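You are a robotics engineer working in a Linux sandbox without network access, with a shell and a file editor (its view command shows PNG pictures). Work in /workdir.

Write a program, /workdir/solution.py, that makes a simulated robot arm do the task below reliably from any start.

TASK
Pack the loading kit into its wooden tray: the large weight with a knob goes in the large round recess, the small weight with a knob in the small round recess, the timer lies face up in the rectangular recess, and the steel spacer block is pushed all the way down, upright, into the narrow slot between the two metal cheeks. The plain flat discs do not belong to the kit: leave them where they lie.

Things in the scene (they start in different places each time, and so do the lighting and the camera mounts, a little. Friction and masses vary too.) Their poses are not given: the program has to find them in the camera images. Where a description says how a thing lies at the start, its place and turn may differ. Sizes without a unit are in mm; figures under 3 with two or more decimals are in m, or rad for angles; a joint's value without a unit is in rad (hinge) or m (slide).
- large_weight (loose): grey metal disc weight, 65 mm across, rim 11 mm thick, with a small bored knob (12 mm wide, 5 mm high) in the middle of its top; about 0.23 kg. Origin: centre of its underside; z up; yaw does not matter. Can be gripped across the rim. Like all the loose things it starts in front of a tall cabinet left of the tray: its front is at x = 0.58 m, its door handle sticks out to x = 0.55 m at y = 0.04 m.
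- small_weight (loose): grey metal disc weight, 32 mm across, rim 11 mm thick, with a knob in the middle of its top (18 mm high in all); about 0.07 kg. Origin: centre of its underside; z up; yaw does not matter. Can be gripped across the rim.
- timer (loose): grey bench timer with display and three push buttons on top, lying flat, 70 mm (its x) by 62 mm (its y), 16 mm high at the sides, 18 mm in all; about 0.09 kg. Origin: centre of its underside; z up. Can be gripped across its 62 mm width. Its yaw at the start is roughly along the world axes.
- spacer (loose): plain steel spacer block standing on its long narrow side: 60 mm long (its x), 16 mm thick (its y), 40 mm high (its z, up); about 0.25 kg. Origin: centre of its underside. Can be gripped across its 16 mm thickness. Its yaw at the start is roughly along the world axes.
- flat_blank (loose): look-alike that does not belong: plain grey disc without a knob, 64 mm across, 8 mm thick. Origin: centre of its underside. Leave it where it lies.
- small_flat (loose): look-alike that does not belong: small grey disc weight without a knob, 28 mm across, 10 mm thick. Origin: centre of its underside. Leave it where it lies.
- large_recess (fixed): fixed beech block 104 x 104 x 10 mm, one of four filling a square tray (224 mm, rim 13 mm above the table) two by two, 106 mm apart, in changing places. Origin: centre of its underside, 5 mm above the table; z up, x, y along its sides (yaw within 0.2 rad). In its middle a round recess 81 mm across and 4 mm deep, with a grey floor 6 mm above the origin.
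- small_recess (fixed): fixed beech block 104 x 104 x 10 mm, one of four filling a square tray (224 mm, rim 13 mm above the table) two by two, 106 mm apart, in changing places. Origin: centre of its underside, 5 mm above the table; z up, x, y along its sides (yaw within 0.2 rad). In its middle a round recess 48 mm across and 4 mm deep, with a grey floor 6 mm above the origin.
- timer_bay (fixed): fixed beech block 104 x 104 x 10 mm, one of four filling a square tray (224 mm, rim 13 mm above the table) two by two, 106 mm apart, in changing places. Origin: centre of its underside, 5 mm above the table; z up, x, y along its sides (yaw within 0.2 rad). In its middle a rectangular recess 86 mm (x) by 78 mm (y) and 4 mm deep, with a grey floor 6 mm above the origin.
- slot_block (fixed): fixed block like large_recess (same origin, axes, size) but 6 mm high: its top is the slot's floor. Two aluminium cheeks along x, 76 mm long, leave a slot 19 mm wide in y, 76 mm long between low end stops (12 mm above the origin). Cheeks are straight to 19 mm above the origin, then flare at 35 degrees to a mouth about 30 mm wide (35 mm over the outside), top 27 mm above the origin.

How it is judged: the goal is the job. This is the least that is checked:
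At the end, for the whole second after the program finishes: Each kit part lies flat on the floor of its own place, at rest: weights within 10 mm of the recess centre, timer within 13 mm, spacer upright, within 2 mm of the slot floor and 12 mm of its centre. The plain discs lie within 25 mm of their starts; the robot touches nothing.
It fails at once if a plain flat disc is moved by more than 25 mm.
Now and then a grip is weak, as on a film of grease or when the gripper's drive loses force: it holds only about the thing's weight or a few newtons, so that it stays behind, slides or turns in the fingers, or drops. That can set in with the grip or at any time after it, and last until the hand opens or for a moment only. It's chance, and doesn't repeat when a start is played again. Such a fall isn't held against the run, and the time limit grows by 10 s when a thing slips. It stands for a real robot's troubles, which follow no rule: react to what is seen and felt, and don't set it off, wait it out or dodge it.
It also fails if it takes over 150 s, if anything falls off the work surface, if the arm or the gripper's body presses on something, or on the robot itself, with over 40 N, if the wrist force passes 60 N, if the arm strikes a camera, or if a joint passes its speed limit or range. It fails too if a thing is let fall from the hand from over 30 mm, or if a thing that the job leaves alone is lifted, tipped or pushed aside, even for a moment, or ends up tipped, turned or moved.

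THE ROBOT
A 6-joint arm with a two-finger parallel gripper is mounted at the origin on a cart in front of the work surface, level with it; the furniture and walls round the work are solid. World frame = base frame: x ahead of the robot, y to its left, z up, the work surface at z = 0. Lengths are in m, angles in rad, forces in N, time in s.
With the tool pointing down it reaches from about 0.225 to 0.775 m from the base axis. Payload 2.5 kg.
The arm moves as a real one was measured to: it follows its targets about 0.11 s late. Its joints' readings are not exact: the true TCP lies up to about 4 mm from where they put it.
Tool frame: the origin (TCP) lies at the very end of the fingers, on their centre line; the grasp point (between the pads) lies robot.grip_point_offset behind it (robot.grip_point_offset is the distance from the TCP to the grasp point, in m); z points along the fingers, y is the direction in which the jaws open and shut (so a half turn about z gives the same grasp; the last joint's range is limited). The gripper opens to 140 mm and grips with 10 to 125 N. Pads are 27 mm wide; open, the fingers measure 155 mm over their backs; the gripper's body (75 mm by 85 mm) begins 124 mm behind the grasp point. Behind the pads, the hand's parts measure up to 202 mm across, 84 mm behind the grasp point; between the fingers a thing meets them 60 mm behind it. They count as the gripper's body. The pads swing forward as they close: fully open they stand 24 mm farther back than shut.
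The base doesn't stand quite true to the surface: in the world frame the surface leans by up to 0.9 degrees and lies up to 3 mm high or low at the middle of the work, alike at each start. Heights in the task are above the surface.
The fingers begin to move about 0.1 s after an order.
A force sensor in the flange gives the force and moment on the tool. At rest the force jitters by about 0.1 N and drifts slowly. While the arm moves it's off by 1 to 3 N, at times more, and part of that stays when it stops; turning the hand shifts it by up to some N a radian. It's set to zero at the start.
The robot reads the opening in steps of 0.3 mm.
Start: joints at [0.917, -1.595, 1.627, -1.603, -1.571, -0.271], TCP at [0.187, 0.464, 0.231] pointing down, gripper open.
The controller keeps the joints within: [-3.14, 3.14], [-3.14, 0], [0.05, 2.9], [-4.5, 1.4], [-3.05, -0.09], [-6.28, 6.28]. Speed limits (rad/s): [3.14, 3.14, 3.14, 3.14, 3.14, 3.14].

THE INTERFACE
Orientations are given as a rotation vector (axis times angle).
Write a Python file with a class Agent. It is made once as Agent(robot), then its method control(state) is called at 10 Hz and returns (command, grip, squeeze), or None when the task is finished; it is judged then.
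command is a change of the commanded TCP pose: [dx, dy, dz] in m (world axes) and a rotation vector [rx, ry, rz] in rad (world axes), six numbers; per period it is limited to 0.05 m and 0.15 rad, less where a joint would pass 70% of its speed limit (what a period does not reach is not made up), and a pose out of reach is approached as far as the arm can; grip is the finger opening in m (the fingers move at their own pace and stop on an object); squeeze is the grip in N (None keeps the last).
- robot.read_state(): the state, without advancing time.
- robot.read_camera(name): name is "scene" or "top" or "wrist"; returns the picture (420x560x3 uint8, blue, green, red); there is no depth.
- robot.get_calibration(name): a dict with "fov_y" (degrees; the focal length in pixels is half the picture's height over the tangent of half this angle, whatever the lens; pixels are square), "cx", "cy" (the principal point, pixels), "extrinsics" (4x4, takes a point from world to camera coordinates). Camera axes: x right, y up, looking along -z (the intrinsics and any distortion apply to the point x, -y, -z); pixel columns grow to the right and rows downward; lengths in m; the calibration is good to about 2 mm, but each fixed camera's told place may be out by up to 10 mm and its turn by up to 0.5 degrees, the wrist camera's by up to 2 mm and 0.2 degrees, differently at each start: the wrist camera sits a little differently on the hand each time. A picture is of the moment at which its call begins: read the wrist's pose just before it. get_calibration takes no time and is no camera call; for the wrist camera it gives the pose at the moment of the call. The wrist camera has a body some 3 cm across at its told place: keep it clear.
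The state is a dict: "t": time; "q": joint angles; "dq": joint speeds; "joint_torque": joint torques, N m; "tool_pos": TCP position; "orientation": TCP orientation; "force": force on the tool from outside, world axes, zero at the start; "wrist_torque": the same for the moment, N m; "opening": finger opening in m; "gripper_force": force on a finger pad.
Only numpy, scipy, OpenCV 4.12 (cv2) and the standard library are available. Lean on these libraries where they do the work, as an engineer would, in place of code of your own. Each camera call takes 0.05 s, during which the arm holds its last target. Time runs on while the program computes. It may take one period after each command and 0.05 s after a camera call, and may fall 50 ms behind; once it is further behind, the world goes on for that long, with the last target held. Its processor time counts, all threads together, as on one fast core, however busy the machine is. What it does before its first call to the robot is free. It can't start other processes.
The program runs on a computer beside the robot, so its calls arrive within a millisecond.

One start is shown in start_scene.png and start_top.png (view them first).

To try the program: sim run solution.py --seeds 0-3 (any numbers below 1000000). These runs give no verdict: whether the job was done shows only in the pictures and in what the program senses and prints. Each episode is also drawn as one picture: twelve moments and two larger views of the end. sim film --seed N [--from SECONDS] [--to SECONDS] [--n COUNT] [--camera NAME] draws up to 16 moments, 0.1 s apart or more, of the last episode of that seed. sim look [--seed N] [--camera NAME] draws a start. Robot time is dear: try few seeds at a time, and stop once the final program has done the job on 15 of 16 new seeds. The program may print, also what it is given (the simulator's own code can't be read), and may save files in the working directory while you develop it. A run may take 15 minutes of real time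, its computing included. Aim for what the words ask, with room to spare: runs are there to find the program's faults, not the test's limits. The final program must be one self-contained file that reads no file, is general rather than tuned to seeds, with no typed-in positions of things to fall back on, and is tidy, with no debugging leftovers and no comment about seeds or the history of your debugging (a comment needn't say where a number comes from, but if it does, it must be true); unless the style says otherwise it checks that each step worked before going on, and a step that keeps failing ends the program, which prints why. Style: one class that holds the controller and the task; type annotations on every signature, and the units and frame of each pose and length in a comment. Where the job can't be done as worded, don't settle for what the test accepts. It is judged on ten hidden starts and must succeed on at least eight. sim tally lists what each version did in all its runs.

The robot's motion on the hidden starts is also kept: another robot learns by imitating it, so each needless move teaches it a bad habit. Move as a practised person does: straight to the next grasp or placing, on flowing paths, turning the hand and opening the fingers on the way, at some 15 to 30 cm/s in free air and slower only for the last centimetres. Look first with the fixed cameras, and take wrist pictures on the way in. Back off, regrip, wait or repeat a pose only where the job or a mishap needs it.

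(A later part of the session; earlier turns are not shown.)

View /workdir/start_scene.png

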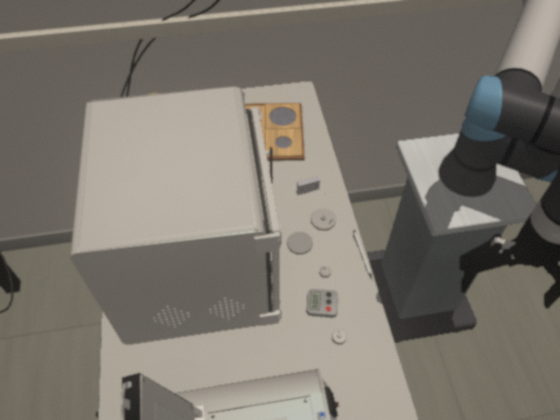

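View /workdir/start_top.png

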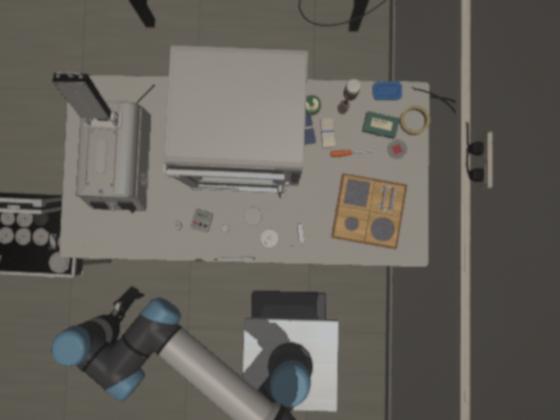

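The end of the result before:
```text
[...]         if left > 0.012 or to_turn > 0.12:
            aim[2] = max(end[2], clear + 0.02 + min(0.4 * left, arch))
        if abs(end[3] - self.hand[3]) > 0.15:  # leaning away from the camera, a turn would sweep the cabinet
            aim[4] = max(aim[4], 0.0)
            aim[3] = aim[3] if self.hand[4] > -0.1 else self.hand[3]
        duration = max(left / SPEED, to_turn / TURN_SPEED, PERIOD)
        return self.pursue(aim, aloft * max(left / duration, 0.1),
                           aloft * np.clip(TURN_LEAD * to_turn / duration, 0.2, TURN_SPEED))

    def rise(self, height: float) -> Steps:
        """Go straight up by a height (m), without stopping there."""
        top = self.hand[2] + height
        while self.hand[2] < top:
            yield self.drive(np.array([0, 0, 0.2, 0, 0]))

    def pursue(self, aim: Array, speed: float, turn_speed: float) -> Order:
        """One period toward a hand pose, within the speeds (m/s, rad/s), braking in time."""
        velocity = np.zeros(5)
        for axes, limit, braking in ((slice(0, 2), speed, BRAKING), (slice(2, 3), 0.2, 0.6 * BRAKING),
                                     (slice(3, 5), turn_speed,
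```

```bash
cd /workdir && tail -60 solution.py; cat mont.py; cat a7.py; cat tail.py
```

```text
                                                                                  atol=0.004):
                return None
            yield self.follow(ahead, end + [0, 0, 0 if decided else 0.008 if loaded else 0.012, 0, 0],
                              clear, 0.008 if loaded else 0.045, aloft)
        return "was not reached in time"

    def follow(self, ahead: Array, end: Array, clear: float, arch: float, aloft: bool) -> Order:
        """One period along a path to its end pose, passing above a height (m, world frame).

        The way arches by so much (m) more; until the hand is aloft it only rises.
        """
        left, to_turn = np.linalg.norm(end[:2] - self.hand[:2]), np.linalg.norm(end[3:] - self.hand[3:])
        aim = end.copy()
        beyond = ahead[np.linalg.norm(ahead[:, :2] - self.hand[:2], axis=1) > 0.06]
        if len(beyond):
            heading = beyond[0, :2] - self.hand[:2]
            aim[:2] = self.hand[:2] + heading * left / np.linalg.norm(heading)
        if left > 0.012 or to_turn > 0.12:
            aim[2] = max(end[2], clear + 0.02 + min(0.4 * left, arch))
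        if abs(end[3] - self.hand[3]) > 0.15:  # leaning away from the camera, a turn would sweep the cabinet
            aim[4] = max(aim[4], 0.0)
            aim[3] = aim[3] if self.hand[4] > -0.1 else self.hand[3]
        duration = max(left / SPEED, to_turn / TURN_SPEED, PERIOD)
        return self.pursue(aim, aloft * max(left / duration, 0.1),
                           aloft * np.clip(TURN_LEAD * to_turn / duration, 0.2, TURN_SPEED))

    def rise(self, height: float) -> Steps:
        """Go straight up by a height (m), without stopping there."""
        top = self.hand[2] + height
        while self.hand[2] < top:
            yield self.drive(np.array([0, 0, 0.2, 0, 0]))

    def pursue(self, aim: Array, speed: float, turn_speed: float) -> Order:
        """One period toward a hand pose, within the speeds (m/s, rad/s), braking in time."""
        velocity = np.zeros(5)
        for axes, limit, braking in ((slice(0, 2), speed, BRAKING), (slice(2, 3), 0.2, 0.6 * BRAKING),
                                     (slice(3, 5), turn_speed, TURN_BRAKING)):
            way = (aim - self.hand)[axes]
            left, step = np.linalg.norm(way), braking * PERIOD / 2
            if left > 0:
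                velocity[axes] = way / left * min(limit, np.sqrt(2 * braking * left + step ** 2) - step, left / PERIOD)
        return self.drive(velocity)

    def drive(self, velocity: Array) -> Order:
        """One period at a velocity of the hand pose (m/s, rad/s), as far as acceleration allows."""
        for axes, braking in ((slice(0, 2), BRAKING), (slice(2, 3), BRAKING), (slice(3, 5), TURN_BRAKING)):
            change, limit = (velocity - self.velocity)[axes], 1.3 * braking * PERIOD
            self.velocity[axes] += change * (limit / max(np.linalg.norm(change), limit))
        return self.command(self.hand + self.velocity * PERIOD)

    def halt(self, relief: float) -> Order:
        """Stop where the hand has really got to, higher by a relief (m)."""
        self.velocity[:] = 0
        return self.command(np.array([*self.state["tool_pos"] + relief * UP, *self.hand[3:]]))

    def command(self, hand: Array) -> Order:
        """The order that makes a hand pose the commanded one."""
        rotation = (hand_turn(hand) * hand_turn(self.hand).inv()).as_rotvec()
        shift, self.hand = hand[:3] - self.hand[:3], hand
        return np.concatenate([shift, rotation]), self.opening, SQUEEZE
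import sys,glob,cv2,numpy as np,os
o=[]
for s in range(int(sys.argv[1]),int(sys.argv[2])+1):
    im=cv2.imread(max(glob.glob(f'pics/film_*_{s}.png'),key=os.path.getmtime))
    t=np.hstack([cv2.resize(im[675:,:600],(520,390)),np.vstack([cv2.resize(im[y+45:y+205,x+110:x+210],(170,195)) for x,y in ((0,0),(900,450))]),cv2.resize(im[675+140:675+300,600+170:600+480],(390,200)).transpose(1,0,2)[::-1]])
    t=np.ascontiguousarray(t);cv2.putText(t,str(s),(5,40),0,1,(0,0,255),2);o.append(t)
if len(o)%2:o.append(o[0]*0)
cv2.imwrite(sys.argv[3],np.vstack([np.hstack(o[i:i+2]) for i in range(0,len(o),2)]))
from a5 import *
f0=S.is_face_up
cases=[(4973,(7,8),'large_weight',(.38,.246),'FLIP'),(4973,(6,8),'large_weight',(.38,.246),'FLIP'),(4973,(20,21),'small_weight',(.46,-.07),'FLIP'),(4873,(13,14),'large_weight',(.53,-.166),'FLIP'),(4873,(16,17),'large_weight',(.55,-.06),'FLIP'),(4873,(22,23),'large_weight',(.5,-.1),'FLIP'),(5106,(28,29),'small_weight',(.5,-.08),'FLIP?'),
(4873,(7,8),'large_weight',(.49,.2),''),(5106,(13,14),'large_weight',(.46,.056),''),(4884,(24,25),'large_weight',(.46,.09),''),(4854,(7,8),'large_weight',(.5,-.08),''),(5228,(15,16),'large_weight',(.48,-.05),''),
(4884,(29,30),'small_weight',(.516,-.2),''),(4854,(33,34),'small_weight',(.495,-.116),''),(5006,(27,28),'small_weight',(.456,-.3),''),
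(5228,(9,10),'timer',(.4665,-.2255),''),(5228,(15,16),'timer',(.4665,-.2255),''),(4854,(38,39),'timer',(.478,.008),''),(4884,(8,9),'timer',(.45,-.336),''),
(5228,(15,16),'spacer',(.489,-.171),''),(5228,(17,18),'spacer',(.533,-.237),'none'),(4854,(19,20),'spacer',(.495,-.277),''),(4884,(14,15),'spacer',(.45,-.187),''),(5106,(18,19),'spacer',(.469,0),''),(4854,(23,24),'spacer',(.47,-.12),'')]
for k,ii,n,c,lab in cases:
    fr=pickle.load(open(f'd/r_0.{k}.pkl','rb'))[0];o=[]
    for strict in (0,1):
        S.is_face_up=f0 if strict else lambda p,v:True
        A=mk(fr);V=[]
        for i in ii: A.robot.i=i;V.append(A.look(n))
        r=A.locate(n,V,np.array(c));t=A.things[n]
        o.append(f"{t.shape} {t.pose[:4]} L{t.seen:.2f} m{getattr(t,'marked',-1):.3f}" if r else 'not found')
    print(k,lab,' | '.join(o))


import pickle as _pk, time as _tm
_Base=Agent
class _Rob:
    def __init__(s,r): s.r=r; s.fr=[]
    def __getattr__(s,k): return getattr(s.r,k)
    def read_camera(s,n):
        c=s.r.get_calibration(n); st=s.r.read_state(); im=s.r.read_camera(n); s.fr.append((n,st,c,im)); return im
class Agent(_Base):
    def __init__(s,r):
        np.set_printoptions(precision=4,suppress=True,linewidth=200)
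        super().__init__(_Rob(r)); s.log=[]; s.txt=[]; s.inj=0
    def control(s,st):
        t=_tm.process_time()
        try: o=super().control(st)
        except Exception:
            import traceback; print(traceback.format_exc()); o=None
        g=s.steps;ph=[]
        while g is not None and g.gi_frame: ph.append(g.gi_code.co_name); g=g.gi_yieldfrom
        s.txt.append(f"{st['t']:.2f} {'/'.join(ph[1:]):18s} {s.hand} z{st['tool_pos'][2]:.4f} F{(st['force']-s.free_force).round(1)} {st['force'][2]:.1f} o{st['opening']*1000:.1f} g{st['gripper_force']:.1f} c{_tm.process_time()-t:.2f}")
        s.log.append((st,s.hand.copy()))
        if o is not None: o=s.inject(o,ph)
        if ph[1:3] in (['pack','travel'],['pack','set_down']) and st['gripper_force']<15 and s.log[-2][0]['gripper_force']>=15: print('  weak',round(st['t'],1))
        if o is None or len(s.log)%25==0 or np.linalg.norm(st['force'])>25:
            k='%.4f'%-s.robot.fr[0][2]['extrinsics'][1,3]
            open(f'd/r_{k}.txt','w').write('\n'.join(s.txt))
            if len(s.log)==25: print('log',k)
            if o is None:
                print({n:((s.things[n].pose-s.place(n))[:2]*1000).round(1).tolist() for n in s.cells})
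                c=s.robot.read_camera('top'); _pk.dump((s.robot.fr,s.log),open(f'd/r_{k}.pkl','wb'))
        return o
    def inject(s,o,ph): return o
    def sighted(s,t,p,w):
        s.txt.append(f"      #{len(s.robot.fr)-1} {t.shape} {p[:4]} w{w:.3f}/{t.seen:.3f} d{((p-t.pose)[[0,1,3]]*1000).round(1)} k{t.knobbed:.3f}"); super().sighted(t,p,w)
    def set_down(s,goal,*a):
        n=len(s.log); r=yield from super().set_down(goal,*a); w=s.state["opening"]
        F=np.array([x[0]['force']-s.free_force for x in s.log[n:]]+[s.state['force']-s.free_force])
        print(f"  t{s.state['t']:.1f} w{w*1000:.1f} touch{(s.hand[2]-goal[2])*1000:.1f} Fmax{np.abs(F).max(0).round(1)} hand{s.hand.round(2)} d{a}"); return r
    def locate(s,n,*a):
        r=super().locate(n,*a); t=s.things[n]; print('  locate',len(s.robot.fr)-1,a[1:],r,t.shape,t.pose,round(likeness(a[0],t.shape,t.pose),2)); return r
```

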